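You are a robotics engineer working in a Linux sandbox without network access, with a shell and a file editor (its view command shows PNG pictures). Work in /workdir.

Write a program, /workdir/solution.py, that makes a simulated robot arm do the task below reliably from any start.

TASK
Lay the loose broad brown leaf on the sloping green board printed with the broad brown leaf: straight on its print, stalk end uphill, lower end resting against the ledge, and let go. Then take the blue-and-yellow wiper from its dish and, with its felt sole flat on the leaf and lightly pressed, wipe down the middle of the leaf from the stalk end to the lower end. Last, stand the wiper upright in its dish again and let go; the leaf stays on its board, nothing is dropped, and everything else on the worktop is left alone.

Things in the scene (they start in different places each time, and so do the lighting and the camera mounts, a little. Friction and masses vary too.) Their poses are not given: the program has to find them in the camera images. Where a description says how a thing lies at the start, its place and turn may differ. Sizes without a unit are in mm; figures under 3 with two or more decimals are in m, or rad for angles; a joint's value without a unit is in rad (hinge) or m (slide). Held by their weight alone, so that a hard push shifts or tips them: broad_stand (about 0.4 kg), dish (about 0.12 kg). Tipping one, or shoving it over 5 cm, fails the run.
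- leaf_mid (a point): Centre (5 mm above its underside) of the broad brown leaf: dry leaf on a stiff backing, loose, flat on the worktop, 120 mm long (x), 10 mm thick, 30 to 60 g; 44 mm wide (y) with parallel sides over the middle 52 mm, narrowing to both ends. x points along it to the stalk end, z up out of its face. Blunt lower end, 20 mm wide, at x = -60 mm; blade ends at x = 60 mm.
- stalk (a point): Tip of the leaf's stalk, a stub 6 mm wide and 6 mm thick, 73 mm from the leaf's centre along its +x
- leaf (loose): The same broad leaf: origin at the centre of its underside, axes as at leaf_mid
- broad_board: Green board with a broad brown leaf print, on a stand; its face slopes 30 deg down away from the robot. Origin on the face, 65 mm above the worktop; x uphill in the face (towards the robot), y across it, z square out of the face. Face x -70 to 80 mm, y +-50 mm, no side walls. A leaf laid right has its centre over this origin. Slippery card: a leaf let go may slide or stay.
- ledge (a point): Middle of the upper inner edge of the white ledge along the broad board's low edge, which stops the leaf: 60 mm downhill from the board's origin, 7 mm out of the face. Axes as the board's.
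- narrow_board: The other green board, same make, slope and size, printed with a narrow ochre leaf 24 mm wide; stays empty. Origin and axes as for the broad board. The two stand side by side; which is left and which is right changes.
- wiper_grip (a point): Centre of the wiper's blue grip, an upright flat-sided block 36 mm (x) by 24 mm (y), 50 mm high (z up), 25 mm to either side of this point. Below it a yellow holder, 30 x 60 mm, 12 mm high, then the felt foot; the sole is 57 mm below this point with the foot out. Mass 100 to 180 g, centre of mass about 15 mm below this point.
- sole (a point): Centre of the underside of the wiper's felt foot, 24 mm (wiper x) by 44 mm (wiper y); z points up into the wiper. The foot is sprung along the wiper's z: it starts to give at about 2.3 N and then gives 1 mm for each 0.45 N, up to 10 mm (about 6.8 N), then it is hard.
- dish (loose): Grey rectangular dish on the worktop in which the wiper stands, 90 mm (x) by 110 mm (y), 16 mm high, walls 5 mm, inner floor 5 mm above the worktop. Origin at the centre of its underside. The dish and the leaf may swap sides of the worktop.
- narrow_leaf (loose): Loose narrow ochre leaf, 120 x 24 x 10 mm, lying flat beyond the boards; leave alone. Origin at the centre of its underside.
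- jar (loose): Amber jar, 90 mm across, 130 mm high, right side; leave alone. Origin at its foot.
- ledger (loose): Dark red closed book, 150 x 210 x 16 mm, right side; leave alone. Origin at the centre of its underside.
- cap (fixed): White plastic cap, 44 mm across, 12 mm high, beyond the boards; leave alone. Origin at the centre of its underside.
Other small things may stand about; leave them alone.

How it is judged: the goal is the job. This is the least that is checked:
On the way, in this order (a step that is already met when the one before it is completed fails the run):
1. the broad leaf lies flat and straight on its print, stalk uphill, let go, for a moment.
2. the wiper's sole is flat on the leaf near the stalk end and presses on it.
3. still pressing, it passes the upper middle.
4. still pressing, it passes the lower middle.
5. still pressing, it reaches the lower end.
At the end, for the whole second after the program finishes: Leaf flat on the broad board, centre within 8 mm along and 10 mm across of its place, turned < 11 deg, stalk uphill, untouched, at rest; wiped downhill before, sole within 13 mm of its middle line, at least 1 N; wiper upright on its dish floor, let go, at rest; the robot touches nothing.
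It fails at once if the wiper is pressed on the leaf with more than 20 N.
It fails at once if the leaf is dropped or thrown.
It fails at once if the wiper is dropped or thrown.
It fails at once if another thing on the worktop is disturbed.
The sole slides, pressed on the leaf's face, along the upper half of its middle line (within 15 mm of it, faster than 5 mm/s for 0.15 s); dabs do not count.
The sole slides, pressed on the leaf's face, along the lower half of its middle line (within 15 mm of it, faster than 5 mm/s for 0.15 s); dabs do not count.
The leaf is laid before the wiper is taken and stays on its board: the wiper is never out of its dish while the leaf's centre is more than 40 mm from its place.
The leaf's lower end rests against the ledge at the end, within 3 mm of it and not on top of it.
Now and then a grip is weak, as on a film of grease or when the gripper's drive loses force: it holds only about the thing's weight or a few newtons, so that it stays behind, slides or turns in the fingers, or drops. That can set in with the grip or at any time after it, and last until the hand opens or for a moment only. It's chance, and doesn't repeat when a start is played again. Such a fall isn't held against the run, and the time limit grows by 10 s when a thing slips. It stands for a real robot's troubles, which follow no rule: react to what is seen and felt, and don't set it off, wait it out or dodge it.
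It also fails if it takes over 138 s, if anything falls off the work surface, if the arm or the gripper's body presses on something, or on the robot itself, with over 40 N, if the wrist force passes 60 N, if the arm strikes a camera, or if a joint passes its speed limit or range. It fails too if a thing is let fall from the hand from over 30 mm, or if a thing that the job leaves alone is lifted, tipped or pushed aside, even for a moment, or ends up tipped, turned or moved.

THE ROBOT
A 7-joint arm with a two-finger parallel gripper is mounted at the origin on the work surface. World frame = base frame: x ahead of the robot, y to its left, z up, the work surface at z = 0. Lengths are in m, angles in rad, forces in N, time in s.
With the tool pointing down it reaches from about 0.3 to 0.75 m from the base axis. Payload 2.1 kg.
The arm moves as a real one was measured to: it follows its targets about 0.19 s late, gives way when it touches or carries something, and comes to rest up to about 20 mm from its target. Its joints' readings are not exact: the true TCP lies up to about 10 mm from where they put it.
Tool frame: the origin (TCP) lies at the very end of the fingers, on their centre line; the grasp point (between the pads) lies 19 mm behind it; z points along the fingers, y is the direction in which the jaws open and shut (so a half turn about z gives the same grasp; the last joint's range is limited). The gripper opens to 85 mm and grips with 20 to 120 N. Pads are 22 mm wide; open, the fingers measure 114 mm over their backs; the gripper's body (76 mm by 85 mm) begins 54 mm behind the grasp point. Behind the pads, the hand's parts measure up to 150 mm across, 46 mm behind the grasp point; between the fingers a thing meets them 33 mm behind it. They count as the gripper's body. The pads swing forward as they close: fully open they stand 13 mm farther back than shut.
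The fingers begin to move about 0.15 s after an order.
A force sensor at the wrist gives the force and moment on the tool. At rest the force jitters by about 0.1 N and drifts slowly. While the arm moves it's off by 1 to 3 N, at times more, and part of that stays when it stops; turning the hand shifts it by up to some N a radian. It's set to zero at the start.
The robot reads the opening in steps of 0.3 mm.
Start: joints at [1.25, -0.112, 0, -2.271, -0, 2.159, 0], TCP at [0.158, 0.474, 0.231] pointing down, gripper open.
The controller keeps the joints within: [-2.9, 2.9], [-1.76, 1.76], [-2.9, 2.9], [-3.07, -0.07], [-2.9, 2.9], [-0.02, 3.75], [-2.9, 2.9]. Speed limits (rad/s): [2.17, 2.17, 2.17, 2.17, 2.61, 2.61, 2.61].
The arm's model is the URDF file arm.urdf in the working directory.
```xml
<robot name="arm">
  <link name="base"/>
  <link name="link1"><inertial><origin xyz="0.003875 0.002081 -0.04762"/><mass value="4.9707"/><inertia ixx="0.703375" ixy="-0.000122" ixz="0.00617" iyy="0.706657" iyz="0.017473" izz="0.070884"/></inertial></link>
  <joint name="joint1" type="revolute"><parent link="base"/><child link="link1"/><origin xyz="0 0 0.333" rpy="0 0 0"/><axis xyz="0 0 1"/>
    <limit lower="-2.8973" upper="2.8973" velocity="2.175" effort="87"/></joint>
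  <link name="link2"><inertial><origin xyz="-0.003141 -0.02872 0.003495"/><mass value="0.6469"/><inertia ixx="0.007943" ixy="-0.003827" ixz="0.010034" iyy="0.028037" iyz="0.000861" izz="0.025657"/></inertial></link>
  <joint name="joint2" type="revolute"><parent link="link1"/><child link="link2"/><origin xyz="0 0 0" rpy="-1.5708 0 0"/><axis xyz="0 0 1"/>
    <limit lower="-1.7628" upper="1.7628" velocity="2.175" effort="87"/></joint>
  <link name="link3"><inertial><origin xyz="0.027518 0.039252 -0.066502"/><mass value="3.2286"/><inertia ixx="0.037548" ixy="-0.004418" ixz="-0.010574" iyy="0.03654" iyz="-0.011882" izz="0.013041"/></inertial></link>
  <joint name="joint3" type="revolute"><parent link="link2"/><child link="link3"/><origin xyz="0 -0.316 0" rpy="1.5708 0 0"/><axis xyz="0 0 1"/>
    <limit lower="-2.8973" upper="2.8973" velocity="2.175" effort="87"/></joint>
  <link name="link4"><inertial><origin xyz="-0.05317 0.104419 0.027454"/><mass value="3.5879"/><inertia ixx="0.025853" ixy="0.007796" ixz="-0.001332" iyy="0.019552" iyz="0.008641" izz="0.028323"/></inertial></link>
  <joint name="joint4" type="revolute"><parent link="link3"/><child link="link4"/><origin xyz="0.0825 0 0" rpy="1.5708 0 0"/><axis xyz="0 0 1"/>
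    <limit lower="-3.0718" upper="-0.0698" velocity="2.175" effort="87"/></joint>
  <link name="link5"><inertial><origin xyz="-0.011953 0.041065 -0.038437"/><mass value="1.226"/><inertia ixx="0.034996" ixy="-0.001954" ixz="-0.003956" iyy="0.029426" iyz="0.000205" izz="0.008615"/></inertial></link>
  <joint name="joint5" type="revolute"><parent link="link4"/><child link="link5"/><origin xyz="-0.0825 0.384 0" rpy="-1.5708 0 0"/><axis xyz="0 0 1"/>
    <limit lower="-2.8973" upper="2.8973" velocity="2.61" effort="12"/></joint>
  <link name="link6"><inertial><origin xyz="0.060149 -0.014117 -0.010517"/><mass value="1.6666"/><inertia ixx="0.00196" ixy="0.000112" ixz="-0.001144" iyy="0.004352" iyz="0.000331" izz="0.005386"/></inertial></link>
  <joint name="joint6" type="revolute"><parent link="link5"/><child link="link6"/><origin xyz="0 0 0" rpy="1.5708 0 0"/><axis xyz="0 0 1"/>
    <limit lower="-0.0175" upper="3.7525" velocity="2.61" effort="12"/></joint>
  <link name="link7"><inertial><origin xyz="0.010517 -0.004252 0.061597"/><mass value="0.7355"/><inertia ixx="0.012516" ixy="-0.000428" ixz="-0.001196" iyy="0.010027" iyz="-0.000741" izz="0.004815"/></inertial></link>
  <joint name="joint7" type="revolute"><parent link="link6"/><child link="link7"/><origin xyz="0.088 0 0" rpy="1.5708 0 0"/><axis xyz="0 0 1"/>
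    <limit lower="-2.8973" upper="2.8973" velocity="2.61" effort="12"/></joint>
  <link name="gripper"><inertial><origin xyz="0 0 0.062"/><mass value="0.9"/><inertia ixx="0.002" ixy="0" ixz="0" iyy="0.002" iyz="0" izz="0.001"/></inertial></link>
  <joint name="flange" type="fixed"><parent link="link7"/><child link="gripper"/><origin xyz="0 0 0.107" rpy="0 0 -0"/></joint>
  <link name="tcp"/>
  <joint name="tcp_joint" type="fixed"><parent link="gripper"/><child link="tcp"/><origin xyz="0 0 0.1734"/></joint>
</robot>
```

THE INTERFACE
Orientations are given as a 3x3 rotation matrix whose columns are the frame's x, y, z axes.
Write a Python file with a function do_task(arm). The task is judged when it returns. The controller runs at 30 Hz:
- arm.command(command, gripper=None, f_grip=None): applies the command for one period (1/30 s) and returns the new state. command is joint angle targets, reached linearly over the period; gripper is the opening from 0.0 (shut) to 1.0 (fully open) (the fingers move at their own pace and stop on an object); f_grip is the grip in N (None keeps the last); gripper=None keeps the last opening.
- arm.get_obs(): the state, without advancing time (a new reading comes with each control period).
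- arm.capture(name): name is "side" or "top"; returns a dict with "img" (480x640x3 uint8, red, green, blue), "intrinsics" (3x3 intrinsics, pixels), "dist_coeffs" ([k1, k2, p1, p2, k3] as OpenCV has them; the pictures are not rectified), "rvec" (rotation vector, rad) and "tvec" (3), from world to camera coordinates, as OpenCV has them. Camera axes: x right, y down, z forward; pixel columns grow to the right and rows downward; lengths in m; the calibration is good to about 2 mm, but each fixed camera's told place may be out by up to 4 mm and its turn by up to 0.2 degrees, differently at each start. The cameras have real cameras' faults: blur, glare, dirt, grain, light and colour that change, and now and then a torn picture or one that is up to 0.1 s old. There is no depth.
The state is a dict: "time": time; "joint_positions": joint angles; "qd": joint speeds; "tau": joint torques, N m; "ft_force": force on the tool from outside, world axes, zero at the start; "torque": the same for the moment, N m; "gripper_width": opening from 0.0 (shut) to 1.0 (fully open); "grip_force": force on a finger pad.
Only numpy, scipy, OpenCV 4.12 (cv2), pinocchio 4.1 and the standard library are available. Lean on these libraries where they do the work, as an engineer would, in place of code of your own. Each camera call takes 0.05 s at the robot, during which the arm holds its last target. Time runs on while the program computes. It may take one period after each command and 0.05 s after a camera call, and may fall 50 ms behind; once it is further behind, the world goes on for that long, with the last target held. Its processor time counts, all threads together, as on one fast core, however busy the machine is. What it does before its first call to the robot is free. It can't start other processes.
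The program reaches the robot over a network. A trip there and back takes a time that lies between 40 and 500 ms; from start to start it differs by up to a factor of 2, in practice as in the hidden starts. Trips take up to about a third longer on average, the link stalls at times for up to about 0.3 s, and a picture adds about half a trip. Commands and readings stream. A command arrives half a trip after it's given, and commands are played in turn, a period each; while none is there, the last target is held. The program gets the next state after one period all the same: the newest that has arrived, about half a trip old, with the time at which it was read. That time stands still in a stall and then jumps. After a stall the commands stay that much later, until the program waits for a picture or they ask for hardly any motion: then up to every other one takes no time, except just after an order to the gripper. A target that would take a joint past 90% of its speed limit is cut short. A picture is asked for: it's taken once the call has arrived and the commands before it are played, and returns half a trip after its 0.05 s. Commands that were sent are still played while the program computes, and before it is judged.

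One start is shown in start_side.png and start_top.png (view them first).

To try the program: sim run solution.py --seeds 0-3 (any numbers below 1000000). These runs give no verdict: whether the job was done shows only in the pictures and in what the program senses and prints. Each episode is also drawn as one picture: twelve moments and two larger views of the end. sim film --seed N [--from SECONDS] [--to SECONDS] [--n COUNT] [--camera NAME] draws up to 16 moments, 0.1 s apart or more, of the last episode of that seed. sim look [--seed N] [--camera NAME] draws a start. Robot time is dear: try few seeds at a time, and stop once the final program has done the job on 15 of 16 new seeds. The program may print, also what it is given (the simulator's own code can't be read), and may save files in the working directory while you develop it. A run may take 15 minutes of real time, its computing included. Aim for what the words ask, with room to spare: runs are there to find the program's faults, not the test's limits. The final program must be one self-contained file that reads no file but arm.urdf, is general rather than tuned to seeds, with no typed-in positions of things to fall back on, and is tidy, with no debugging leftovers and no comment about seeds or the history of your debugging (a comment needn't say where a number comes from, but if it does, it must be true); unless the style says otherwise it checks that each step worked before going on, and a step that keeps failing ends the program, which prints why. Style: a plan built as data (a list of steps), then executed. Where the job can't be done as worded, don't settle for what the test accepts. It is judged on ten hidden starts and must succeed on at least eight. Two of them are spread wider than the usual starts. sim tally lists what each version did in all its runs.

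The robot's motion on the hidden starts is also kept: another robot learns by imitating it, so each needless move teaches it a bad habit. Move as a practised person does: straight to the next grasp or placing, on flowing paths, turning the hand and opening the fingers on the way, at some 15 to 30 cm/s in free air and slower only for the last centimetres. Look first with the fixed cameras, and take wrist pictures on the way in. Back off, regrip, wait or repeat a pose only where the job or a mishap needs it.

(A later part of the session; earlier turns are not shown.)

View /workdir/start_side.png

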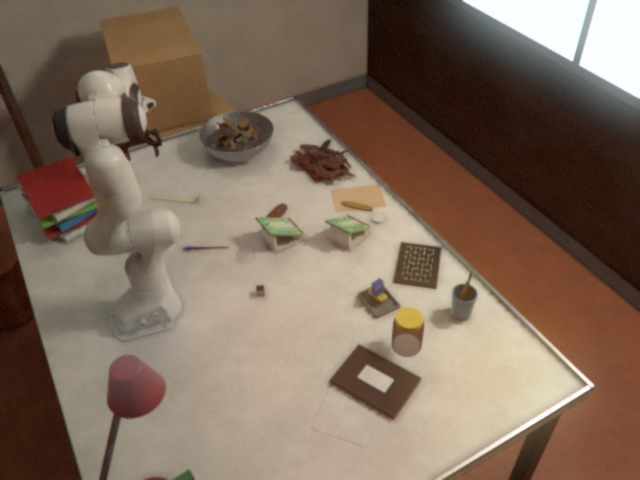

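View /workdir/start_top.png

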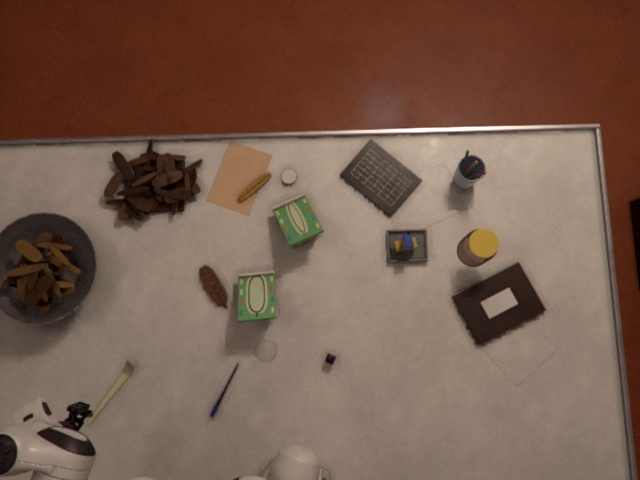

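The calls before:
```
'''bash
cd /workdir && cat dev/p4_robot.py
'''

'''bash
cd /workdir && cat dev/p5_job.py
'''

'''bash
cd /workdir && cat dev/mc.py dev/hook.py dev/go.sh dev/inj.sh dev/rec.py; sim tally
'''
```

```text
# ---------------------------------------------------------------------------------------------
# The arm
# ---------------------------------------------------------------------------------------------

# The arm's servo, as identified from its joint torques: springs and dampers at the joints and at
# the flange, dry friction in the joints, and a weight in the hand that it does not make up for.
JOINT_SPRING = np.diag([40.0, 30, 52, 25, 35, 25, 10])
JOINT_DAMPER = np.diag([4.0, 6, 5, 5, 3, 2, 1])
FLANGE_SPRING = np.diag([400.0] * 3 + [15] * 3)
FLANGE_DAMPER = np.diag([37.0] * 3 + [2] * 3)
JOINT_FRICTION = np.array([0.8, 1.1, 0.6, 0.88, 0.8, 0.56, 0.33])
SPARE_MASS, SPARE_MASS_LEVER = 0.42, 0.08

SAG = 4.5 * MM            # the hand is usually this much lower than the joints' readings say
TOOL_TO_HAND = pose(pitch=np.pi)
LIMIT_MARGIN = 0.09
FREE_SPEED, ACCELERATION = 0.28, 0.7
JOINT_SPEED = np.array([1.1, 1.1, 1.1, 1.2, 1.4, 1.4, 1.8])
JOINT_ACCELERATION = 4.0
BUMP_FORCE = 18.0


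class Robot:
    """Kinematics, motion and senses. All poses are those of the hand frame, in the cameras' world."""

    def __init__(self, arm):
        self.model = pin.buildModelFromUrdf("arm.urdf")
        self.data = self.model.createData()
        self.tcp, self.flange = self.model.getFrameId("tcp"), self.model.getFrameId("gripper")
        self.lower = self.model.lowerPositionLimit + LIMIT_MARGIN
        self.upper = self.model.upperPositionLimit - LIMIT_MARGIN
        # Errors of the seven joint readings and of the world's origin, kept by a Kalman filter.
        self.errors = np.r_[np.zeros(9), -SAG]
        self.covariance = np.diag([0.007, 0.003, 0.005, 0.003, 0.005, 0.005, 0.005, 4 * MM, 4 * MM, 1 * MM]) ** 2
        self.arm = arm
        self.state = arm.get_obs()
        self.zero = np.array(self.state["ft_force"])
        self.forces = deque([self.zero], maxlen=5)
        self.q = np.array(self.state["joint_positions"])
        self.qd = np.zeros(7)
        self.opening, self.grip = FULL_OPENING, 50.0
        self.load = 0.0
        self.push = np.zeros(3)

    # Kinematics

    def hand(self, q):
        pin.framesForwardKinematics(self.model, self.data, q + self.errors[:7])
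        return shifted(self.data.oMf[self.tcp] * TOOL_TO_HAND, self.errors[7:])

    def jacobian(self, q, frame):
        return pin.computeFrameJacobian(self.model, self.data, q, frame, pin.LOCAL_WORLD_ALIGNED)

    def solve(self, goal, near, weights=np.ones(7), tolerance=1e-3):
        """Joint angles within the limits for a hand pose, close to `near`; None if there are none."""
        q, pull = np.clip(near, self.lower, self.upper), 1e-3 * weights
        for _ in range(40):
            hand = self.hand(q)
            error = np.r_[goal.translation - hand.translation, pin.log3(goal.rotation @ hand.rotation.T)]
            matrix, wanted = np.vstack([self.jacobian(q, self.tcp), np.diag(pull)]), np.r_[error, pull * (near - q)]
            step = np.linalg.solve(matrix.T @ matrix, matrix.T @ wanted)
            if np.any(q + step < self.lower) or np.any(q + step > self.upper):
                step = lsq_linear(matrix, wanted, (self.lower - q, self.upper - q), method="bvls").x
            size = np.abs(step).max()
            q = q + step * min(1, 0.3 / (size + 1e-9))
            if size < 1e-3:
                break
        return q if np.abs(error).max() < tolerance else None

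    def posture(self, goal):
        """Joint angles for a hand pose with the elbow up and as little swung aside as may be."""
        azimuth = np.arctan2(goal.translation[1], goal.translation[0])
        near = np.array([azimuth, 0.3, 0, -2.0, 0, 2.3, wrap(np.pi + azimuth - heading(goal))])
        return self.solve(goal, near, np.array([0.3, 0.1, 1, 0.1, 0.3, 0.1, 0.1]))

    def links(self):
        """Solids that enclose the arm, from the shoulder to the wrist, as it now stands."""
        hand = self.measured
        ball = np.vstack([drum(58, -25, 25), drum(30, -56, 56)])
        joints = [self.data.oMi[i] for i in (2, 3, 4, 5, 7)]
        points = [joint.translation for joint in joints]
        forearm_bulge = apply(self.data.oMi[5], np.array([0, 70 * MM, 0]))
        pairs = [*zip(points, points[1:]), (points[2], forearm_bulge)]
        return [np.vstack([ball + a, ball + b]) for a, b in pairs] + [apply(hand, WRIST_BULGE)]

    # Senses

    @property
    def measured(self):
        return self.hand(np.array(self.state["joint_positions"]))

    @property
    def target(self):
        return self.hand(self.q)

    @property
    def width(self):
        return self.state["gripper_width"] * FULL_OPENING

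    @property
    def force(self):
        """The force on the hand beyond what it felt while it stood still for the last picture."""
        return np.median(list(self.forces)[-3:], axis=0) - self.zero

    def learn(self, directions, offsets, doubt):
        """Take in that along these directions the hand is really `offsets` away from where it was thought."""
        slopes = directions @ np.c_[self.jacobian(self.q, self.tcp)[:3], np.eye(3)]
        spread = slopes @ self.covariance @ slopes.T + doubt
        spread *= max(1, offsets @ np.linalg.solve(spread, offsets) / 9)  # an outlier counts for less
        gain = self.covariance @ slopes.T @ np.linalg.inv(spread)
        self.errors += gain @ offsets
        self.covariance -= gain @ slopes @ self.covariance

    def allow_drift(self, distance):
        """The errors learnt in one place are less sure in another."""
        self.covariance[7:, 7:] += (0.005 * distance) ** 2 * np.eye(3)

    def capture(self, camera):
        view = View(self.arm.capture(camera))
        self.state = self.arm.get_obs()
        self.zero = np.array(self.state["ft_force"])
        self.forces = deque([self.zero], maxlen=5)
        return view

    # Motion

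    def send(self, q, qd, qdd):
        """One period: command the target at which the servo's springs give the torque that is needed."""
        jacobian = self.jacobian(q, self.flange)
        along = self.hand(q).rotation[:, 2]
        spare, at_tips = SPARE_MASS * 9.81 * UP, self.load * 9.81 * UP + self.push
        wrench = np.r_[spare + at_tips, -np.cross(along, SPARE_MASS_LEVER * spare + 0.175 * at_tips)]
        torque = pin.rnea(self.model, self.data, q, qd, qdd).copy()
        torque -= pin.computeGeneralizedGravity(self.model, self.data, q)
        torque += (JOINT_DAMPER + jacobian.T @ FLANGE_DAMPER @ jacobian) @ qd
        torque += JOINT_FRICTION * np.tanh(qd / 0.006) + jacobian.T @ wrench
        command = q + np.linalg.solve(JOINT_SPRING + jacobian.T @ FLANGE_SPRING @ jacobian, torque)
        command = np.clip(command, self.lower - LIMIT_MARGIN / 2, self.upper + LIMIT_MARGIN / 2)
        self.q, self.qd = q, qd
        self.state = self.arm.command(command, gripper=self.opening / FULL_OPENING, f_grip=self.grip)
        self.forces.append(np.array(self.state["ft_force"]))
        if len(self.forces) < self.forces.maxlen:
            self.zero = np.mean(self.forces, axis=0)

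    def hold(self, seconds, until=lambda: False):
        for _ in range(round(seconds / DT)):
            self.send(self.q, np.zeros(7), np.zeros(7))
            if until():
                return True
        return False

    def brake(self):
        periods = int(np.abs(self.qd).max() / JOINT_ACCELERATION / DT) + 1
        slowing = -self.qd / periods
        for _ in range(periods):
            self.send(self.q + (self.qd + slowing) * DT, self.qd + slowing, slowing / DT)

    def follow(self, path, speed=FREE_SPEED, until=lambda: False, opening=None):
        """Run along joint waypoints, within a speed (one, or one per leg). True if `until` stopped it."""
        path = np.array([self.q, *path])
        legs = np.linalg.norm(np.diff([self.hand(q).translation for q in path], axis=0), axis=1)
        turns = np.abs(np.diff(path, axis=0)) / JOINT_SPEED
        legs = np.maximum(np.maximum(legs, FREE_SPEED * turns.max(axis=1)), 1e-6)
        pace = np.r_[0.0, np.broadcast_to(speed, legs.shape)[1:], 0.0]
        for i in range(len(legs)):
            pace[i + 1] = min(pace[i + 1], np.sqrt(pace[i] ** 2 + 2 * ACCELERATION * legs[i]))
        for i in reversed(range(len(legs))):
            pace[i] = min(pace[i], np.sqrt(pace[i + 1] ** 2 + 2 * ACCELERATION * legs[i]))
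        times = np.r_[0, np.cumsum(2 * legs / (pace[1:] + pace[:-1]))]
        ticks = np.arange(-3 * DT, times[-1] + 4 * DT, DT)
        marks = np.r_[0, np.cumsum(legs)]
        covered = CubicHermiteSpline(times, marks, pace)(np.clip(ticks, 0, times[-1]))
        qs = np.column_stack([np.interp(covered, marks, joint) for joint in path.T])
        for size in (3, 3):
            qs = uniform_filter1d(qs, size, axis=0, mode="nearest")
        qds = np.gradient(qs, DT, axis=0)
        qdds = np.gradient(qds, DT, axis=0)
        first_opening = self.opening
        for i in range(1, len(qs)):
            if opening is not None:
                self.opening = np.interp(i / len(qs), [0.3, 0.6], [first_opening, opening])
            self.send(qs[i], qds[i], qdds[i])
            bumped = np.linalg.norm(self.force) > BUMP_FORCE
            if bumped or until():
                self.brake()
                require(not bumped, "the hand ran into something")
                return True
        return False

    def line(self, *goals):
        """Joint waypoints along straight lines from the present target through these poses."""
        path, q, start = [], self.q, self.target
        for goal in goals:
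            move, turn = goal.translation - start.translation, pin.log3(goal.rotation @ start.rotation.T)
            count = int(np.linalg.norm(move) / (2 * MM)) + 3
            for share in np.arange(1, count + 1) / count:
                q = self.solve(pin.SE3(pin.exp3(share * turn) @ start.rotation, start.translation + share * move), q)
                require(q is not None, "the place is out of reach")
                path.append(q)
            start = goal
        return path

    def feel(self, expected, normal, slow_from, beyond, threshold, speed):
        """Move against a surface's normal, through the pose where contact is expected, until it is felt.

        Returns how far above that pose the contact was, or None if there was none.
        """
        def height(hand):
            return (hand.translation - expected.translation) @ normal

        def touching():
            return self.force @ normal > threshold * (1 if height(self.measured) < slow_from + 5 * MM else 2)

        path = self.line(shifted(expected, slow_from * normal), shifted(expected, -beyond * normal))
        speeds = np.interp([height(self.hand(q)) for q in path], [slow_from, slow_from + 12 * MM], [speed, 0.08])
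        if self.follow(path, speeds, touching) or self.hold(0.8, touching):
            return height(self.measured)
        return None
```

```text
# ---------------------------------------------------------------------------------------------
# The job
# ---------------------------------------------------------------------------------------------

TIP_GAP = 4 * MM          # finger tips above the leaf's underside
HOVER = 25 * MM           # height above a surface from which it is approached by touch
LAY_UPHILL = 10 * MM      # the leaf is set down this far from the ledge
LAID_WITHIN = np.array([6 * MM, 7 * MM, 7 * DEG])
STROKE = (46 * MM, -50 * MM)
WIPE_FORCE, WIPE_SPEED = 3.6, 0.055
FOOT_GIVE = 2 * MM        # of the sprung foot under that force
ROOM = 20 * MM            # wanted between the hand and other things
NEAREST = 0.38            # from the base axis, for the via points of an arc
STRETCHED_ELBOW = -1.2    # joint 4 beyond this is avoided
SIGHTING_BIAS = 2 * MM    # the hand is fitted this much too high in side pictures
NOTICED_SLIP = np.array([9 * MM, 10 * DEG])


def outline_points(corners, frame):
    """Points along a closed outline (mm), and on down to the worktop."""
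    corners = apply(frame, MM * np.array(corners, float))
    rim = np.vstack([np.linspace(a, b, int(np.linalg.norm(b - a) / (10 * MM)) + 1, endpoint=False)
                     for a, b in zip(corners, np.roll(corners, -1, axis=0))])
    return np.vstack([rim, rim[::2] * [1, 1, 0.5]])


def board_points(board):
    face = apply(board, MM * np.array(list(product(range(-50, 80, 20), (-25, 0, 25), [0])), float))
    return np.vstack([face, outline_points([(-70, -50, 7), (80, -50, 0), (80, 50, 0), (-70, 50, 7)], board)])


def clearance(model, frame, obstacles):
    """Least distance from obstacle points to the bounding boxes of a model's solids."""
    points = apply(frame.inverse(), obstacles)
    low, high = (np.array([pick(corners, axis=0) for _, corners in model]) for pick in (np.min, np.max))
    points = points[np.all((points > low.min(0) - 2 * ROOM) & (points < high.max(0) + 2 * ROOM), axis=1), None]
    outside = np.maximum(low - points, points - high)
    distance = np.linalg.norm(outside.clip(0), axis=2) + outside.max(axis=2).clip(None, 0)
    return distance.min(initial=2 * ROOM)


def shortfall(room):
    """The cost of having little room."""
    return 0.04 * max(0, 16 - room / MM) ** 2


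def lies_right(board, leaf, within):
    off = board.inverse() * leaf
    return np.all(np.abs([*off.translation[:2], heading(off)]) < within)


def slipped(grasp, thing, along=0.0, out=0.0, turn=0.0):
    """The grasp after the thing has slid along its x, slid out of the fingers and turned in them."""
    pinch = pose([0, 0, thing.pinch])
    return pinch * pose([along, 0, -out], pitch=turn).inverse() * pinch.inverse() * grasp


class Job:
    """What is known of the scene, and the steps that act on it."""

    def __init__(self, arm):
        self.robot = Robot(arm)
        self.camera_shift = {"top": np.zeros(3), "side": np.zeros(3)}
        self.earlier_side = None  # the backdrop against which the hand is sighted
        self.bare_views = None    # the first two views, without the wiper
        self.board = self.other_board = self.jar = self.leaf = self.wiper = None
        self.home = None          # where the wiper stood in its dish
        self.fallen = None        # the Thing as which to grip the wiper if it has fallen
        self.destination = None   # where the thing in the hand is to go
        self.held = None          # the Thing in the hand
        self.grasp = None         # the hand's pose in the frame of the thing it holds or reaches for
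        self.located = False      # whether the leaf and the wiper are where they were last seen or put
        self.laid = self.wiped = False

    # Looking

    def look(self, camera, at=None):
        """A view without the pixels of the arm and of whatever stands in front of the point `at`."""
        self.robot.hold(2 * DT)
        view = self.robot.capture(camera)
        view.move_camera(self.camera_shift[camera])
        view.hide(self.robot.links())
        return view if at is None else self.without_foreground(view, at)

    def without_foreground(self, view, at):
        view = copy(view)
        towards = (view.eye - at)[:2] / np.linalg.norm((view.eye - at)[:2])
        view.hide(points for points in self.fixtures() if (points.mean(0) - at)[:2] @ towards > 60 * MM)
        return view

    def look_past_hand(self, camera, at=None):
        view = self.look(camera, at)
        view.hide(corners for _, corners in placed(sum(hand_model(self.robot.width), WRIST), self.robot.measured))
        return view

    def agree_cameras(self, top, side, boards, leaf):
        """Move both cameras so that they put things in the same place; the top one is trusted more."""
        again = [fit_board(side, model, board.values) for model, board in zip((BROAD_BOARD, NARROW_BOARD), boards)]
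        draw = standing(LEAF[1:], WORKTOP)
        start = leaf.values + again[0].values - boards[0].values
        again.append(fit([Patch(side, draw(start)[1])], draw, start, PLACE_SPREAD))
        gap = np.median([b.pose.translation - a.pose.translation for a, b in zip([*boards, leaf], again)], axis=0)
        require(np.linalg.norm(gap) < 30 * MM, "the two cameras disagree")
        for camera, view, share in (("top", top, 0.35), ("side", side, -0.65)):
            view.move_camera(share * gap)
            self.camera_shift[camera] += share * gap
        self.board, self.other_board = (shifted(board.pose, 0.35 * gap) for board in boards)

    def board_in_view(self, view):
        return view.hidden[view.silhouette(apply(self.board, corners_of(LEAF))) > 0].mean() < 0.35

    def see_leaf_on_board(self, top, either_way=False):
        self.board, self.leaf = find_leaf_on(top, BROAD_BOARD, self.board, either_way)
        self.laid = self.leaf is not None and lies_right(self.board, self.leaf, LAID_WITHIN)

    def in_dish(self, wiper):
        return wiper.rotation[2, 2] > 0.99 and np.linalg.norm(wiper.translation - self.home.translation) < 35 * MM

    def survey(self):
        top, side = self.look_past_hand("top"), self.look_past_hand("side")
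        first_look = self.home is None
        if first_look:
            boards = find_boards(top)
            self.board, self.other_board = (board.pose for board in boards)
            self.jar, self.leaf = find_jar(top), None
        else:
            self.see_leaf_on_board(top, either_way=not self.laid)
            self.leaf = self.leaf or find_leaf_on(top, NARROW_BOARD, self.other_board, either_way=True)[1]
        top.hide(apply(board, corners_of(BROAD_BOARD)) for board in (self.board, self.other_board))
        if self.leaf is None:
            leaf = find_loose_leaf(top)
            if first_look:
                self.agree_cameras(top, side, boards, leaf)
            self.leaf = fit_leaf([top, self.without_foreground(side, leaf.pose.translation)], leaf.values).pose
        near = find_blue_grip(top)
        wiper, thing = fit_wiper([top, self.without_foreground(side, np.r_[near, 0])], near, self.bare_views)
        require(wiper.misfit < 0.6, "the wiper was not found")
        self.wiper = wiper.pose
        if first_look:
            self.home = self.wiper
            self.bare_views = [view.without(placed(WIPER, self.home)) for view in (top, side)]
        else:
            behind_arm = cv2.dilate(side.hidden, np.ones((9, 9))) > 0
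            side.image[behind_arm] = self.earlier_side.image[behind_arm]
        self.fallen = None if self.in_dish(self.wiper) else thing
        self.earlier_side, self.located = side, True

    def sight_hand(self, under=()):
        """Correct the hand's place, and the grasp on what it holds, from a side picture.

        Returns whether the held thing has turned in the fingers. An unclear picture changes nothing.
        """
        robot = self.robot
        view = self.look("side", robot.target.translation)
        self.require_held()
        hand = shifted(robot.measured, SIGHTING_BIAS * UP)
        across = null_space([view.eye - hand.translation]).T
        *fingers, body = hand_model(robot.width)
        far, near = fingers if apply(hand.inverse(), view.eye)[1] > 0 else fingers[::-1]

        def draw(values):
            """values: the hand's shift across the view, then the held thing's slip."""
            thing = placed(self.held.model, slipped(self.grasp, self.held, *values[2:]).inverse()) if self.held else []
            frame = shifted(hand, values[:2] @ across)
            return frame, [*under, *placed(far + thing + near + body + WRIST, frame)]

        patches = [Patch(view, draw(np.zeros(2))[1][len(under):-1], 0.6, margin=8, earlier=self.earlier_side)]
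        start = best_of(patches, draw, np.array(list(product(np.linspace(-12, 12, 5) * MM, repeat=2))))
        spread = [8 * MM, 8 * MM, 4 * MM, 6 * MM, 0.15]
        if self.held:
            found = fit(patches, draw, [*start, 0], spread[:3])
            slips = product(np.array([0, -10, 10, 20]) * MM, np.linspace(-48, 48, 9) * DEG)
            start = best_of(patches, draw, [np.r_[found.values[:2], 0, slip] for slip in slips])
            loose = fit(patches, draw, start, spread)
            slid, turned = np.abs(loose.values[3:]) > NOTICED_SLIP
            can_slide = self.held is not THE_LEAF  # the thin leaf would have dropped
            if (turned or slid and can_slide) and loose.misfit < 0.99 * found.misfit:
                found = loose._replace(values=loose.values * [1, 1, 1, can_slide, turned])
        else:
            found = fit(patches, draw, start, spread[:2])
        if found.misfit > 0.3 or np.linalg.norm(found.values[:2]) > 20 * MM:
            return False
        robot.learn(across, found.values[:2], found.doubt[:2, :2])
        if self.held:
            self.grasp = slipped(self.grasp, self.held, *found.values[2:])
        return found.values[4:].any()

    # Moving about

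    def fixtures(self):
        ring = [(45 * np.cos(a), 45 * np.sin(a), 130) for a in np.arange(12) * np.pi / 6]
        return [board_points(self.board), board_points(self.other_board), outline_points(ring, self.jar)]

    def obstacles(self, thing):
        """Points on what is to be kept clear of while handling a thing."""
        wiper = apply(self.wiper, corners_of((self.fallen or THE_WIPER).model))
        return np.vstack(self.fixtures() + ([] if thing and thing.name == "wiper" else [wiper]))

    def lost(self):
        return self.held is not None and self.robot.width < self.held.width - 8 * MM

    def require_held(self):
        if self.lost():
            name, self.held, self.located, self.robot.load = self.held.name, None, False, 0.0
            raise StepFailed(f"the {name} slipped out of the fingers")

    def travel(self, goal, leave=55 * MM, arrive=40 * MM, opening=None):
        """Go to a pose in one arc that leaves and arrives steeply, as low as leaves room."""
        robot, start = self.robot, self.robot.target
        distance = np.linalg.norm(goal.translation - start.translation)
        last = robot.posture(goal)
        require(last is not None, "the place is out of reach")
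        model = sum(hand_model(max(robot.width, opening or 0)), WRIST)
        if self.held:
            model += placed(self.held.model, self.grasp.inverse())
        obstacles = self.obstacles(self.held)
        ends = [clearance(model, frame, obstacles) for frame in (start, goal)]
        out = start.translation + min(leave, distance) * (UP + start.rotation[:, 2]) / 2
        into = goal.translation + min(arrive, distance) * (UP + goal.rotation[:, 2]) / 2
        away = min((start.translation - obstacles) * [1, 1, 0], key=np.linalg.norm)
        arcs = []
        # The sidestep gets a thing out from under a board's overhang.
        for sidestep, height in product((0, 60 * MM), np.arange(0.09, 0.26, 0.02)):
            aside = out + sidestep * away / np.linalg.norm(away)
            middle = [np.r_[point[:2] * max(1, NEAREST / np.hypot(*point[:2])), max(point[2], height)]
                      for point in np.linspace(aside, into, 6)[[1, 4]]]
            lift = [aside, np.r_[aside[:2], height]] if sidestep else [(start.translation + out) / 2, out]
            points = [start.translation, *lift, *middle, into, goal.translation]
            control = np.c_[points, [0, 0, 0, 0.15, 0.9, 1, 1]]
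            curve = BSpline([0, 0, 0, 0, 0.25, 0.5, 0.75, 1, 1, 1, 1], control, 3)(np.linspace(0, 1, 81))
            points, guides = curve[:, :3].copy(), robot.q + curve[:, 3:] * (last - robot.q)
            frames = [pin.SE3(robot.hand(q).rotation, point) for q, point in zip(guides, points)]
            wanted = np.min([np.minimum(ROOM, end - 3 * MM + 0.15 * np.linalg.norm(points - at, axis=1))
                             for end, at in zip(ends, points[[0, -1]])], axis=0)
            spare = min(clearance(model, frame, obstacles) - room for frame, room in zip(frames[::2], wanted[::2]))
            arcs.append((spare, frames, guides))
            if spare >= 0:
                break
        _, frames, guides = max(arcs, key=lambda arc: arc[0])
        path = [robot.solve(frame, guide, np.full(7, 25), 0.03) for frame, guide in zip(frames[1:], guides[1:])]
        require(all(q is not None for q in path), "the way there is out of reach")
        robot.follow(path, until=self.lost, opening=opening)
        self.require_held()
        robot.allow_drift(distance)

    def choose_grasp(self, thing, frame, options, destinations):
        """Of the (cost, grasp, opening) options, take the best for room and reach; returns its opening."""
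        obstacles = self.obstacles(thing)
        if thing is THE_LEAF:  # a board that it lies on is not in the way
            obstacles = obstacles[apply(frame.inverse(), obstacles)[:, 2] > 8 * MM]
        models = {opening: sum(hand_model(opening), WRIST) for opening in {option[2] for option in options}}

        def strain(hand):
            q = self.robot.posture(hand)
            return np.inf if q is None else 8 * max(0, q[3] - STRETCHED_ELBOW)

        def crowding(hand, opening):
            return shortfall(min(clearance(models[opening], shifted(hand, lift * UP), obstacles)
                                 for lift in (0, 20 * MM, 40 * MM)))

        best, chosen = np.inf, None
        options = [(cost + shortfall((opening - thing.width) / 2), grasp, opening) for cost, grasp, opening in options]
        for cost, grasp, opening in sorted(options, key=lambda option: option[0]):
            if cost < best:
                cost += crowding(frame * grasp, opening)
            for place in destinations if cost < best else []:
                total = cost + max(strain(frame * grasp), strain(place * grasp))
                total += crowding(place * grasp, opening) if len(destinations) > 1 else 0
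                if total < best:
                    best, self.grasp, self.destination, chosen = total, grasp, place, opening
        require(chosen, f"the {thing.name} is out of reach")
        return chosen

    def close_on(self, thing, frame):
        robot = self.robot
        robot.opening = 0.0
        robot.hold(2.0, until=lambda: robot.width < thing.width - 8 * MM
                   or robot.width < thing.width + 3 * MM and robot.state["grip_force"] > 1)
        require(abs(robot.width - thing.width) < 8 * MM, f"the fingers did not close on the {thing.name}")
        self.held, self.located, robot.load = thing, True, thing.mass
        short = frame.rotation.T @ (robot.measured.translation - robot.target.translation)
        self.grasp = shifted(self.grasp, short * [1, 0, 1])
        self.earlier_side = self.earlier_side.without(placed(thing.model, frame))

    def let_go(self, opening):
        robot, width = self.robot, self.held.width
        robot.opening, robot.push, robot.load, self.held = opening, np.zeros(3), 0.0, None
        require(robot.hold(2.0, until=lambda: robot.width > width + 2 * MM), "the fingers did not open")

    def clear_view(self):
        """Draw the empty hand back to where the cameras see past it."""
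        robot = self.robot
        robot.push = np.zeros(3)
        if robot.width > 10 * MM:
            robot.opening = max(robot.opening, min(robot.width + 10 * MM, FULL_OPENING))
        azimuth = np.copysign(0.8, robot.target.translation[1])
        self.travel(pose([0.34 * np.cos(azimuth), 0.34 * np.sin(azimuth), 0.24], np.pi + azimuth),
                    leave=80 * MM, arrive=0, opening=70 * MM)

    # The leaf

    def reach_for_leaf(self):
        def grasp(along, lean):
            lowest_corner = 11 * MM * abs(np.sin(lean)) - tip_setback(THE_LEAF.width) * np.cos(lean)
            return pose([along - THE_LEAF.pinch * np.sin(lean), 0, TIP_GAP + lowest_corner], pitch=lean)

        options = [(abs(along) / (8 * MM) + abs(lean) / (5 * DEG), grasp(along, lean), opening)
                   for along, lean, opening in product(np.array([0, -9, 9, -20, 20]) * MM,
                                                       np.array([0, 8, -8, 16, -16, 26, -26]) * DEG,
                                                       np.array([76, 68, 60]) * MM)]
        opening = self.choose_grasp(THE_LEAF, self.leaf, options, [self.board * pose([0, 0, HOVER])])
        self.travel(self.leaf * pose([0, 0, HOVER]) * self.grasp, leave=0, opening=opening)
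        self.sight_hand()

    def grip_leaf(self):
        """Touch the surface beside the leaf, rise by as much as the pads will swing down, and close."""
        robot, normal = self.robot, self.leaf.rotation[:, 2]
        self.located = self.wiped = False
        hand = self.leaf * self.grasp
        swing = (tip_setback(robot.opening) - tip_setback(THE_LEAF.width)) * hand.rotation[:, 2]
        expected = shifted(hand, -swing - TIP_GAP * normal)
        height = robot.feel(expected, normal, slow_from=8 * MM, beyond=18 * MM, threshold=2.5, speed=0.022)
        require(height is not None, "the fingers did not reach the surface beside the leaf")
        robot.follow(robot.line(shifted(hand, height * normal)))
        self.close_on(THE_LEAF, self.leaf)
        robot.learn(normal[None], np.array([-height]), (1 * MM) ** 2)

    def carry_leaf(self):
        self.travel(self.board * pose([LAY_UPHILL, 0, HOVER]) * self.grasp)
        self.sight_hand()

    def lay_leaf(self):
        """Set the leaf down a little uphill, slide it against the ledge and let go."""
        robot, (uphill, _, normal) = self.robot, self.board.rotation.T
        expected = self.board * pose([LAY_UPHILL, 0, 0]) * self.grasp
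        height = robot.feel(expected, normal, slow_from=5 * MM, beyond=20 * MM, threshold=1.8, speed=0.015)
        self.require_held()
        require(height is not None, "the leaf did not meet the board")
        at_ledge = self.board * pose([0, 0, height]) * self.grasp
        robot.push = -2.0 * normal
        slide = robot.line(shifted(at_ledge, 0.6 * LAY_UPHILL * uphill), shifted(at_ledge, -5 * MM * uphill))
        robot.follow(slide, 0.03, until=lambda: robot.force @ uphill > 3)
        self.let_go(THE_LEAF.width + 16 * MM)
        self.leaf, self.laid = self.board, True

    def check_leaf(self):
        """The side camera, whose view of the board is flat and only shows gross faults, is the stand-in."""
        top = self.look_past_hand("top")
        if self.board_in_view(top):
            self.see_leaf_on_board(top)
        elif self.board_in_view(side := self.look_past_hand("side", self.board.translation)):
            board, leaf = find_leaf_on(side, BROAD_BOARD, self.board, either_way=False)
            self.laid = leaf is None or lies_right(board, leaf, 2 * LAID_WITHIN)
        self.located = self.laid
        require(self.laid, "the leaf does not lie straight on its print")

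    # The wiper

    def reach_for_wiper(self):
        require(not self.fallen, "the wiper is not standing in its dish")
        options = [(abs(lean) / (15 * DEG) + rise / (5 * MM),
                    pose([0, 0, THE_WIPER.pinch + rise], pitch=lean) * pose([0, 0, -PAD_SETBACK]), opening)
                   for lean, rise, opening in product(np.array([0, 8, 16, 24, 32, -8]) * DEG, (0, 8 * MM),
                                                      np.array([56, 48, 42]) * MM)]
        stroke_end = self.board * pose([STROKE[1], 0, LEAF_THICKNESS + HOVER])
        opening = self.choose_grasp(THE_WIPER, self.wiper, options, [stroke_end])
        self.destination = self.home
        self.travel(self.wiper * pose([0, 0, 55 * MM]) * self.grasp, opening=opening)

    def reach_for_fallen_wiper(self):
        """Take a toppled wiper with the hand leaning, so that it can be stood up without letting go."""
        thing, pinch = self.fallen, pose([0, 0, self.fallen.pinch])
        lying = np.arccos(self.wiper.rotation[2, 2])
        options = []
        for tilt, flip in product(np.arange(0, 61, 10) * DEG, (0, np.pi)):
            grasp = pinch * pose(pitch=tilt - lying) * pose([0, 0, -PAD_SETBACK], flip)
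            too_low = max(0, 4 * MM + 11 * MM * np.sin(tilt) - (self.wiper * grasp).translation[2])
            if abs(tilt - lying) < 66 * DEG:
                options.append((abs(2 * tilt - lying), grasp * pose([0, 0, too_low / np.cos(tilt)]), thing.width + 28 * MM))
        square = 0 if thing is THE_WIPER else np.pi / 2
        places = [self.home * pose(yaw=square + half + askew) for half, askew in product((0, np.pi), (0, -0.4, 0.4))]
        opening = self.choose_grasp(thing, self.wiper, options, places)
        self.travel(shifted(self.wiper * self.grasp, 55 * MM * UP), leave=0, opening=opening)
        self.sight_hand()

    def grip_wiper(self):
        robot = self.robot
        self.located = False
        blocked = robot.follow(robot.line(self.wiper * self.grasp), 0.1, until=lambda: robot.force[2] > 6)
        require(not blocked, "the fingers met something on the way down to the wiper")
        self.close_on(self.fallen or THE_WIPER, self.wiper)

    def carry_wiper(self):
        self.travel(self.stroke_pose(STROKE[0], HOVER + 5 * MM), leave=70 * MM)
        turned = self.sight_hand(under=placed(LEAF, self.leaf))
        require(not turned, "the wiper has turned in the fingers")

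    def stroke_pose(self, along, height):
        """The hand's pose with the sole over the leaf's middle line."""
        across = apply(self.board.inverse(), apply(self.leaf, np.array([along, 0, 0])))[1]
        return self.board * pose([along, across, LEAF_THICKNESS + height]) * self.grasp

    def wipe(self):
        robot, normal = self.robot, self.board.rotation[:, 2]
        height = robot.feel(self.stroke_pose(STROKE[0], 0), normal,
                            slow_from=7 * MM, beyond=25 * MM, threshold=1.8, speed=0.016)
        self.require_held()
        require(height is not None, "the sole did not meet the leaf")
        first, last = (self.stroke_pose(along, height - FOOT_GIVE) for along in STROKE)
        robot.push = -WIPE_FORCE * normal
        pressures = []

        def sunk():
            return (first.translation - robot.measured.translation) @ normal > 9 * MM

        def press():
            pressures.append(robot.force @ normal)
            push = -robot.push @ normal + 1.2 * DT * (WIPE_FORCE - pressures[-1])
            robot.push = -np.clip(push, 0, 9) * normal
            return self.lost() or sunk()

        stopped = robot.follow(robot.line(first, last), WIPE_SPEED, until=press)
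        robot.push = np.zeros(3)
        self.require_held()
        require(not stopped, "the wiper gave way in the fingers")
        require(np.percentile(pressures, 15) > 1.2, "the sole did not keep pressing")
        self.wiped = True

    def return_wiper(self):
        """Bring the wiper over its dish, upright. One that has turned may not have wiped flat."""
        self.travel(self.destination * pose([0, 0, HOVER + 10 * MM]) * self.grasp)
        for _ in range(3):
            if not self.sight_hand():
                break
            self.wiped = False
            self.robot.follow(self.robot.line(self.destination * pose([0, 0, HOVER]) * self.grasp), 0.1)

    def stand_wiper(self):
        robot, expected = self.robot, self.destination * self.grasp
        height = robot.feel(expected, UP, slow_from=7 * MM, beyond=35 * MM, threshold=1.8, speed=0.022)
        self.require_held()
        if height is not None:
            robot.follow(robot.line(shifted(expected, height * UP)))
        self.let_go(self.held.width + 24 * MM)
        self.wiper, self.located, self.fallen = self.home, not self.fallen, None
        robot.follow(robot.line(shifted(robot.target, 90 * MM * UP)))

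    def check_wiper(self):
        home = self.home.translation
        found, _ = fit_wiper([self.look_past_hand("side", home)], home[:2], self.bare_views[1:])
        self.located = found.misfit < 0.6 and self.in_dish(found.pose)
        require(self.located, "the wiper is not seen upright in its dish")
        self.wiper = found.pose

    def check_wiped(self):
        require(self.wiped, "the wiper may have turned in the fingers while it wiped")


# ---------------------------------------------------------------------------------------------
# The plan
# ---------------------------------------------------------------------------------------------

Step = namedtuple("Step", "name action needed", defaults=[lambda job: True])


def things_unlocated(job):
    return not job.located


def leaf_to_fetch(job):
    return not job.laid and job.held is None


def leaf_in_hand(job):
    return job.held is THE_LEAF


def leaf_to_wipe(job):
    return not job.wiped


def wiper_in_hand(job):
    return job.held is not None and job.held.name == "wiper"


def wiper_fallen(job):
    return job.fallen is not None


def view_to_clear(job):
    return not job.located and job.home is not None


PUT_WIPER_BACK = [
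    Step("carry the wiper to its dish", Job.return_wiper, wiper_in_hand),
    Step("stand the wiper in its dish", Job.stand_wiper, wiper_in_hand),
]
LOOK = [
    Step("clear the cameras' view", Job.clear_view, view_to_clear),
    Step("find the things", Job.survey, things_unlocated),
]
PLAN = [
    *LOOK,
    Step("reach for the leaf", Job.reach_for_leaf, leaf_to_fetch),
    Step("grip the leaf", Job.grip_leaf, leaf_to_fetch),
    Step("carry the leaf to its board", Job.carry_leaf, leaf_in_hand),
    Step("lay the leaf against the ledge", Job.lay_leaf, leaf_in_hand),
    Step("reach for the wiper", Job.reach_for_wiper, leaf_to_wipe),
    Step("confirm that the leaf is laid", Job.check_leaf, leaf_to_wipe),
    Step("grip the wiper", Job.grip_wiper, leaf_to_wipe),
    Step("carry the wiper to the leaf", Job.carry_wiper, leaf_to_wipe),
    Step("wipe the leaf", Job.wipe, leaf_to_wipe),
    *PUT_WIPER_BACK,
    Step("confirm that the wiper stands", Job.check_wiper),
    Step("confirm the wipe", Job.check_wiped),
    Step("confirm that the leaf is still laid", Job.check_leaf),
]
# After a failed step these are run, and then whatever of the plan is still needed.
RECOVERY = [
    *PUT_WIPER_BACK,
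    *LOOK,
    Step("reach for the fallen wiper", Job.reach_for_fallen_wiper, wiper_fallen),
    Step("grip the fallen wiper", Job.grip_wiper, wiper_fallen),
    *PUT_WIPER_BACK,
]
MAX_TRIES = 4


def do_task(arm):
    job, failures, steps = Job(arm), Counter(), deque(PLAN)
    while steps:
        step = steps.popleft()
        if not step.needed(job):
            continue
        try:
            step.action(job)
        except StepFailed as failure:
            print(f"Could not {step.name}: {failure}.")
            failures[step.name] += 1
            if failures[step.name] == MAX_TRIES:
                print("Giving up: this step keeps failing.")
                return
            steps = deque(RECOVERY + PLAN)
    print("The leaf is laid and wiped, and the wiper is back in its dish.")
```

```text
exec(open('dev/tv.py').read())
np.set_printoptions(precision=2)
obs=pickle.load(open('data/s0.pkl','rb'))['obs'];rng=np.random.default_rng(int(sys.argv[1]));U=rng.uniform
class Sim:
    def get_obs(s):return obs
    def command(s,c,gripper=None,f_grip=None):
        j=s.j;w=gripper*.085
        if gripper==0:w=s.w
        s.Q.append(j.robot.q);s.C.append(c)
        if s.name not in('lay_leaf','wipe') and len(s.Q)%2:
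            m=sum(hand_model(w),WRIST)
            if j.held:m=m+placed(j.held.model,j.grasp.inverse())
            c=clearance(m,j.robot.target,j.obstacles(THE_WIPER));s.cl[s.name]=min(s.cl.get(s.name,1),c)
        return dict(obs,joint_positions=j.robot.q,gripper_width=w/.085,grip_force=50)
def feel(r,e,n,slow_from,beyond,threshold,speed):
    r.line(shifted(e,-beyond*n));r.follow(r.line(e),.03);return 0.
Robot.feel=feel;Robot.force=property(lambda r:np.array([.4,0,.8])*3.6)
class E_:
    def without(s,m):return s
bad=0
for it in range(60):
    a=Sim();j=Job(a);a.j=j;a.Q=[];a.C=[];a.cl={}
    while 1:
        sg=rng.choice([-1,1]);b=[U(.38,.68),U(-.22,.22)];n=[U(.38,.7),U(-.22,.25)];l=[U(.33,.64),sg*U(.18,.5)];w=[U(.35,.64),-sg*U(.17,.46)];jar=[U(.55,.66),U(-.55,-.46)]
        D=lambda p,q:np.hypot(*np.subtract(p,q))
        if D(b,n)>.14 and abs(b[1]-n[1])>.11 and min(D(x,y) for x in(b,n,jar) for y in(l,w))>.135 and max(np.hypot(*l),np.hypot(*w))<.76:break
    j.board=board_pose(*b,np.pi+U(-.3,.3));j.other_board=board_pose(*n,np.pi+U(-.5,.5));j.jar=pose([*jar,0]);yaw=U(-3.14,3.14) if it%2 else np.arctan2(l[1],l[0])+U(-.4,.4)
    j.leaf=pose([*l,0],yaw);j.home=j.wiper=pose([*w,.005],np.pi+U(-1.2,1.2));j.earlier_side=E_();j.sight_hand=lambda **k:False;msg='';cpu=0
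    try:
        for a.name in('reach_for_leaf','grip_leaf','carry_leaf','lay_leaf','reach_for_wiper','grip_wiper','carry_wiper','wipe','return_wiper','stand_wiper'):
            a.w=.043 if 'leaf' in a.name else .023;getattr(j,a.name)()
            if 'reach' in a.name:msg+=' [%d %d %d]'%(j.grasp.translation[0]*1e3,round(pitch_of(j.grasp)/DEG),j.robot.opening*1e3)
    except StepFailed as e:msg+=' FAIL '+a.name+str(e)
    Q=np.array(a.Q);C=np.array(a.C);v=(np.abs(np.diff(C,axis=0)).max(0)*30/np.array([2.17]*4+[2.61]*3)).max();acc=np.abs(np.diff(Q,2,axis=0)).max()*900
    k=min(a.cl,key=a.cl.get) if a.cl else 0
    if 'FAIL' in msg or a.cl[k]<.008 or acc>14:print(it,np.r_[b,l,w],'T%.0f v%.2f acc%.0f q7 %.2f'%(len(Q)/30,v,acc,abs(C[:,6]).max()),k,k and '%.0f'%(a.cl[k]*1e3),msg)

_do=do_task
def do_task(arm):
    global fit
    np.set_printoptions(precision=1,suppress=True,linewidth=200)
    rec=Rec(arm);T=lambda:'%5.1f'%rec.get_obs()['time']
    def wrapstep(s):
        def act(job):
            rec.notes.append((len(rec.log),s.action.__name__));print(T(),s.action.__name__,end=' ');s.action(job)
            if s.action.__name__=='survey':print('   board',job.board.translation*1e3,'leaf',job.leaf.translation*1e3,round(heading(job.leaf)/DEG),'wiper',job.wiper.translation*1e3,round(heading(job.wiper)/DEG),'shift',job.camera_shift['top']*1e3/.35)
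        return s._replace(action=act)
    PLAN[:]=map(wrapstep,PLAN);RECOVERY[:]=map(wrapstep,RECOVERY)
    sh=Job.sight_hand;rec.fits=[];rec.sights=[]
    def sight(job,*a,**k):
        global fit
        f0=fit;import copy;st=dict(pic=len(rec.pics),errors=job.robot.errors.copy(),grasp=job.grasp.homogeneous,held=job.held and job.held.name,under=k.get('under',()),earlier=job.earlier_side.image.astype(np.float16),shift=job.camera_shift,fix=[x.homogeneous for x in(job.board,job.other_board,job.jar)]);rec.sights.append(st)
        def f(patches,draw,*aa):
            r=f0(patches,draw,*aa);len(r.values)!=3 and rec.fits.append((len(rec.pics)-1,[patches[0].view.project(c) for _,c in draw(r.values)[1]]))
            print('   sight',r.values*np.array([1e3,1e3,1e3,1e3,57.3])[:len(r.values)],'%.3f'%r.misfit,end=' ');return r
        fit=f
        try:return sh(job,*a,**k)
        finally:
            fit=f0;r=job.robot;print('e',(np.c_[r.jacobian(r.q,r.tcp)[:3],np.eye(3)]@r.errors)*1e3,'track',(r.measured.translation-r.target.translation)*1e3)
    Job.sight_hand=sight
    fe=Robot.feel
    def feel(r,expected,*a,**k):
        c=fe(r,expected,*a,**k);print('   feel',c and round(c*1e3,1),expected.rotation.T@(r.measured.translation-expected.translation)*1e3);return c
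    Robot.feel=feel
    global find_leaf_on,fit_wiper
    lo=find_leaf_on
    def find_leaf_on(v,m,b,*a,**k):
        B,L=lo(v,m,b,*a,**k);print('   LEAF',L and np.r_[(B.inverse()*L).translation[:2]*1e3,heading(B.inverse()*L)*57.3],'board moved',np.r_[(B.translation-b.translation)[:2]*1e3,wrap(heading(B)-heading(b))*57.3])
        if L:rec.fits.append((max(i for i,p in enumerate(rec.pics) if p[1]==('top' if v.eye[1]>-.6 else 'side')),[v.project(c) for _,c in placed(LEAF,L)+placed(BROAD_BOARD[1:2],B)]))
        return B,L
    fw=fit_wiper
    def fit_wiper(vs,*a,**k):
        r,th=fw(vs,*a,**k);print('   WIPER',r.values*[1e3,1e3,57.3],round(float(r.misfit),3),'up' if r.pose.rotation[2,2]>.99 else th.width);rec.fits.append((len(rec.pics)-1,[vs[-1].project(c) for _,c in placed(th.model,r.pose)]));return r,th
    cg=Job.choose_grasp
    def choose(job,*a,**k):
        r=cg(job,*a,**k);print('   grasp',job.grasp.translation*1e3,round(pitch_of(job.grasp)/DEG),np.array(r)*1e3);return r
    Job.choose_grasp=choose
    sd=Robot.send;rec.des=[]
    def send(r,q,*a):rec.des.append(q);sd(r,q,*a)
    Robot.send=send
    try:_do(rec)
    finally:
        f='/workdir/data/r%d.pkl'%(time.time_ns()//1000%10**10);pickle.dump(dict(log=rec.log,pics=rec.pics,notes=rec.notes,fits=rec.fits,sights=rec.sights,des=rec.des),open(f,'wb'));print(T(),'FILE',f)
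cd /workdir; sh dev/build.sh; sim run dev/logged.py --seeds $1 > /tmp/out.txt 2>&1
python3 - <<'P'
import re,os
s=None
for l in open('/tmp/out.txt'):
    m=re.match(r'seed (\d+):',l)
    if m:s=m[1]
    m=re.search(r'FILE (\S+)',l)
    if m:os.rename(m[1],f'/workdir/data/run{s}.pkl')
P
cat /tmp/out.txt >> data/all.txt; cat /tmp/out.txt
# usage: inj.sh seed step delay_ticks dur_ticks opening_mm
cd /workdir; sh dev/build.sh; cp dev/logged.py dev/inj_$1.py
cat >> dev/inj_$1.py <<P
_c=Rec.command
def command(s,c,gripper=None,f_grip=None):
    n=[i for i,t in s.notes if t=='$2']
    if n and $3<=len(s.log)-n[0]<$3+$4:gripper=$5/85
    return _c(s,c,gripper,f_grip)
Rec.command=command
P
sim run dev/inj_$1.py --seeds $1 > /tmp/inj$1.txt 2>&1; mv $(grep -o '/workdir/data/r[0-9]*.pkl' /tmp/inj$1.txt) data/run$1.pkl; cat /tmp/inj$1.txt
import pickle,time,numpy as np
class Rec:
    def __init__(s,arm): s.a=arm;s.log=[];s.pics=[];s.notes=[]
    def command(s,c,gripper=None,f_grip=None):
        o=s.a.command(c,gripper=gripper,f_grip=f_grip);s.log.append((np.array(c),gripper,o));return o
    def get_obs(s): return s.a.get_obs()
    def capture(s,n):
        p=s.a.capture(n);s.pics.append((len(s.log),n,p,s.a.get_obs()));return p
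    def save(s):
        f='/workdir/data/r%d.pkl'%(time.time_ns()//1000%10**10);pickle.dump(dict(log=s.log,pics=s.pics,notes=s.notes),open(f,'wb'));print('FILE',f)
versions 1-2: 10 runs
version 3, dev/exp2.py: 1 runs, on seeds 5; peak wrist force 1 N, highest fall 0 mm, largest shift of a thing to be left alone 0 mm
version 4, dev/exp2.py: 1 runs, on seeds 5; peak wrist force 1 N, highest fall 0 mm, largest shift of a thing to be left alone 0 mm
version 5, dev/exp3.py: 1 runs, on seeds 5; peak wrist force 3 N, highest fall 0 mm, largest shift of a thing to be left alone 0 mm
version 6, dev/logged.py: 2 runs, on seeds 1-2; peak wrist force 12 N, highest fall 0 mm, largest shift of a thing to be left alone 0 mm
version 7, dev/logged.py: 4 runs, on seeds 3-6; peak wrist force 13 N, highest fall 2 mm, largest shift of a thing to be left alone 0 mm
version 8, dev/logged.py: 4 runs, on seeds 109,112,116,118; peak wrist force 10 N, highest fall 0 mm, largest shift of a thing to be left alone 0 mm
version 9, dev/inj_101.py: 1 runs, on seeds 101; peak wrist force 10 N, highest fall 84 mm, largest shift of a thing to be left alone 13 mm
version 10, dev/inj_105.py: 1 runs, on seeds 105; peak wrist force 8 N, highest fall 45 mm, largest shift of a thing to be left alone 25 mm
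version 11, dev/inj_107.py: 1 runs, on seeds 107; peak wrist force 11 N, highest fall 73 mm, largest shift of a thing to be left alone 29 mm
version 12, dev/inj_101.py: 1 runs, on seeds 101; peak wrist force 10 N, highest fall 85 mm, largest shift of a thing to be left alone 0 mm
version 13, dev/inj_111.py: 1 runs, on seeds 111; peak wrist force 9 N, highest fall 64 mm, largest shift of a thing to be left alone 0 mm
version 14, dev/inj_110.py: 1 runs, on seeds 110; peak wrist force 13 N, highest fall 72 mm, largest shift of a thing to be left alone 0 mm
The program as it stands hasn't run.
```

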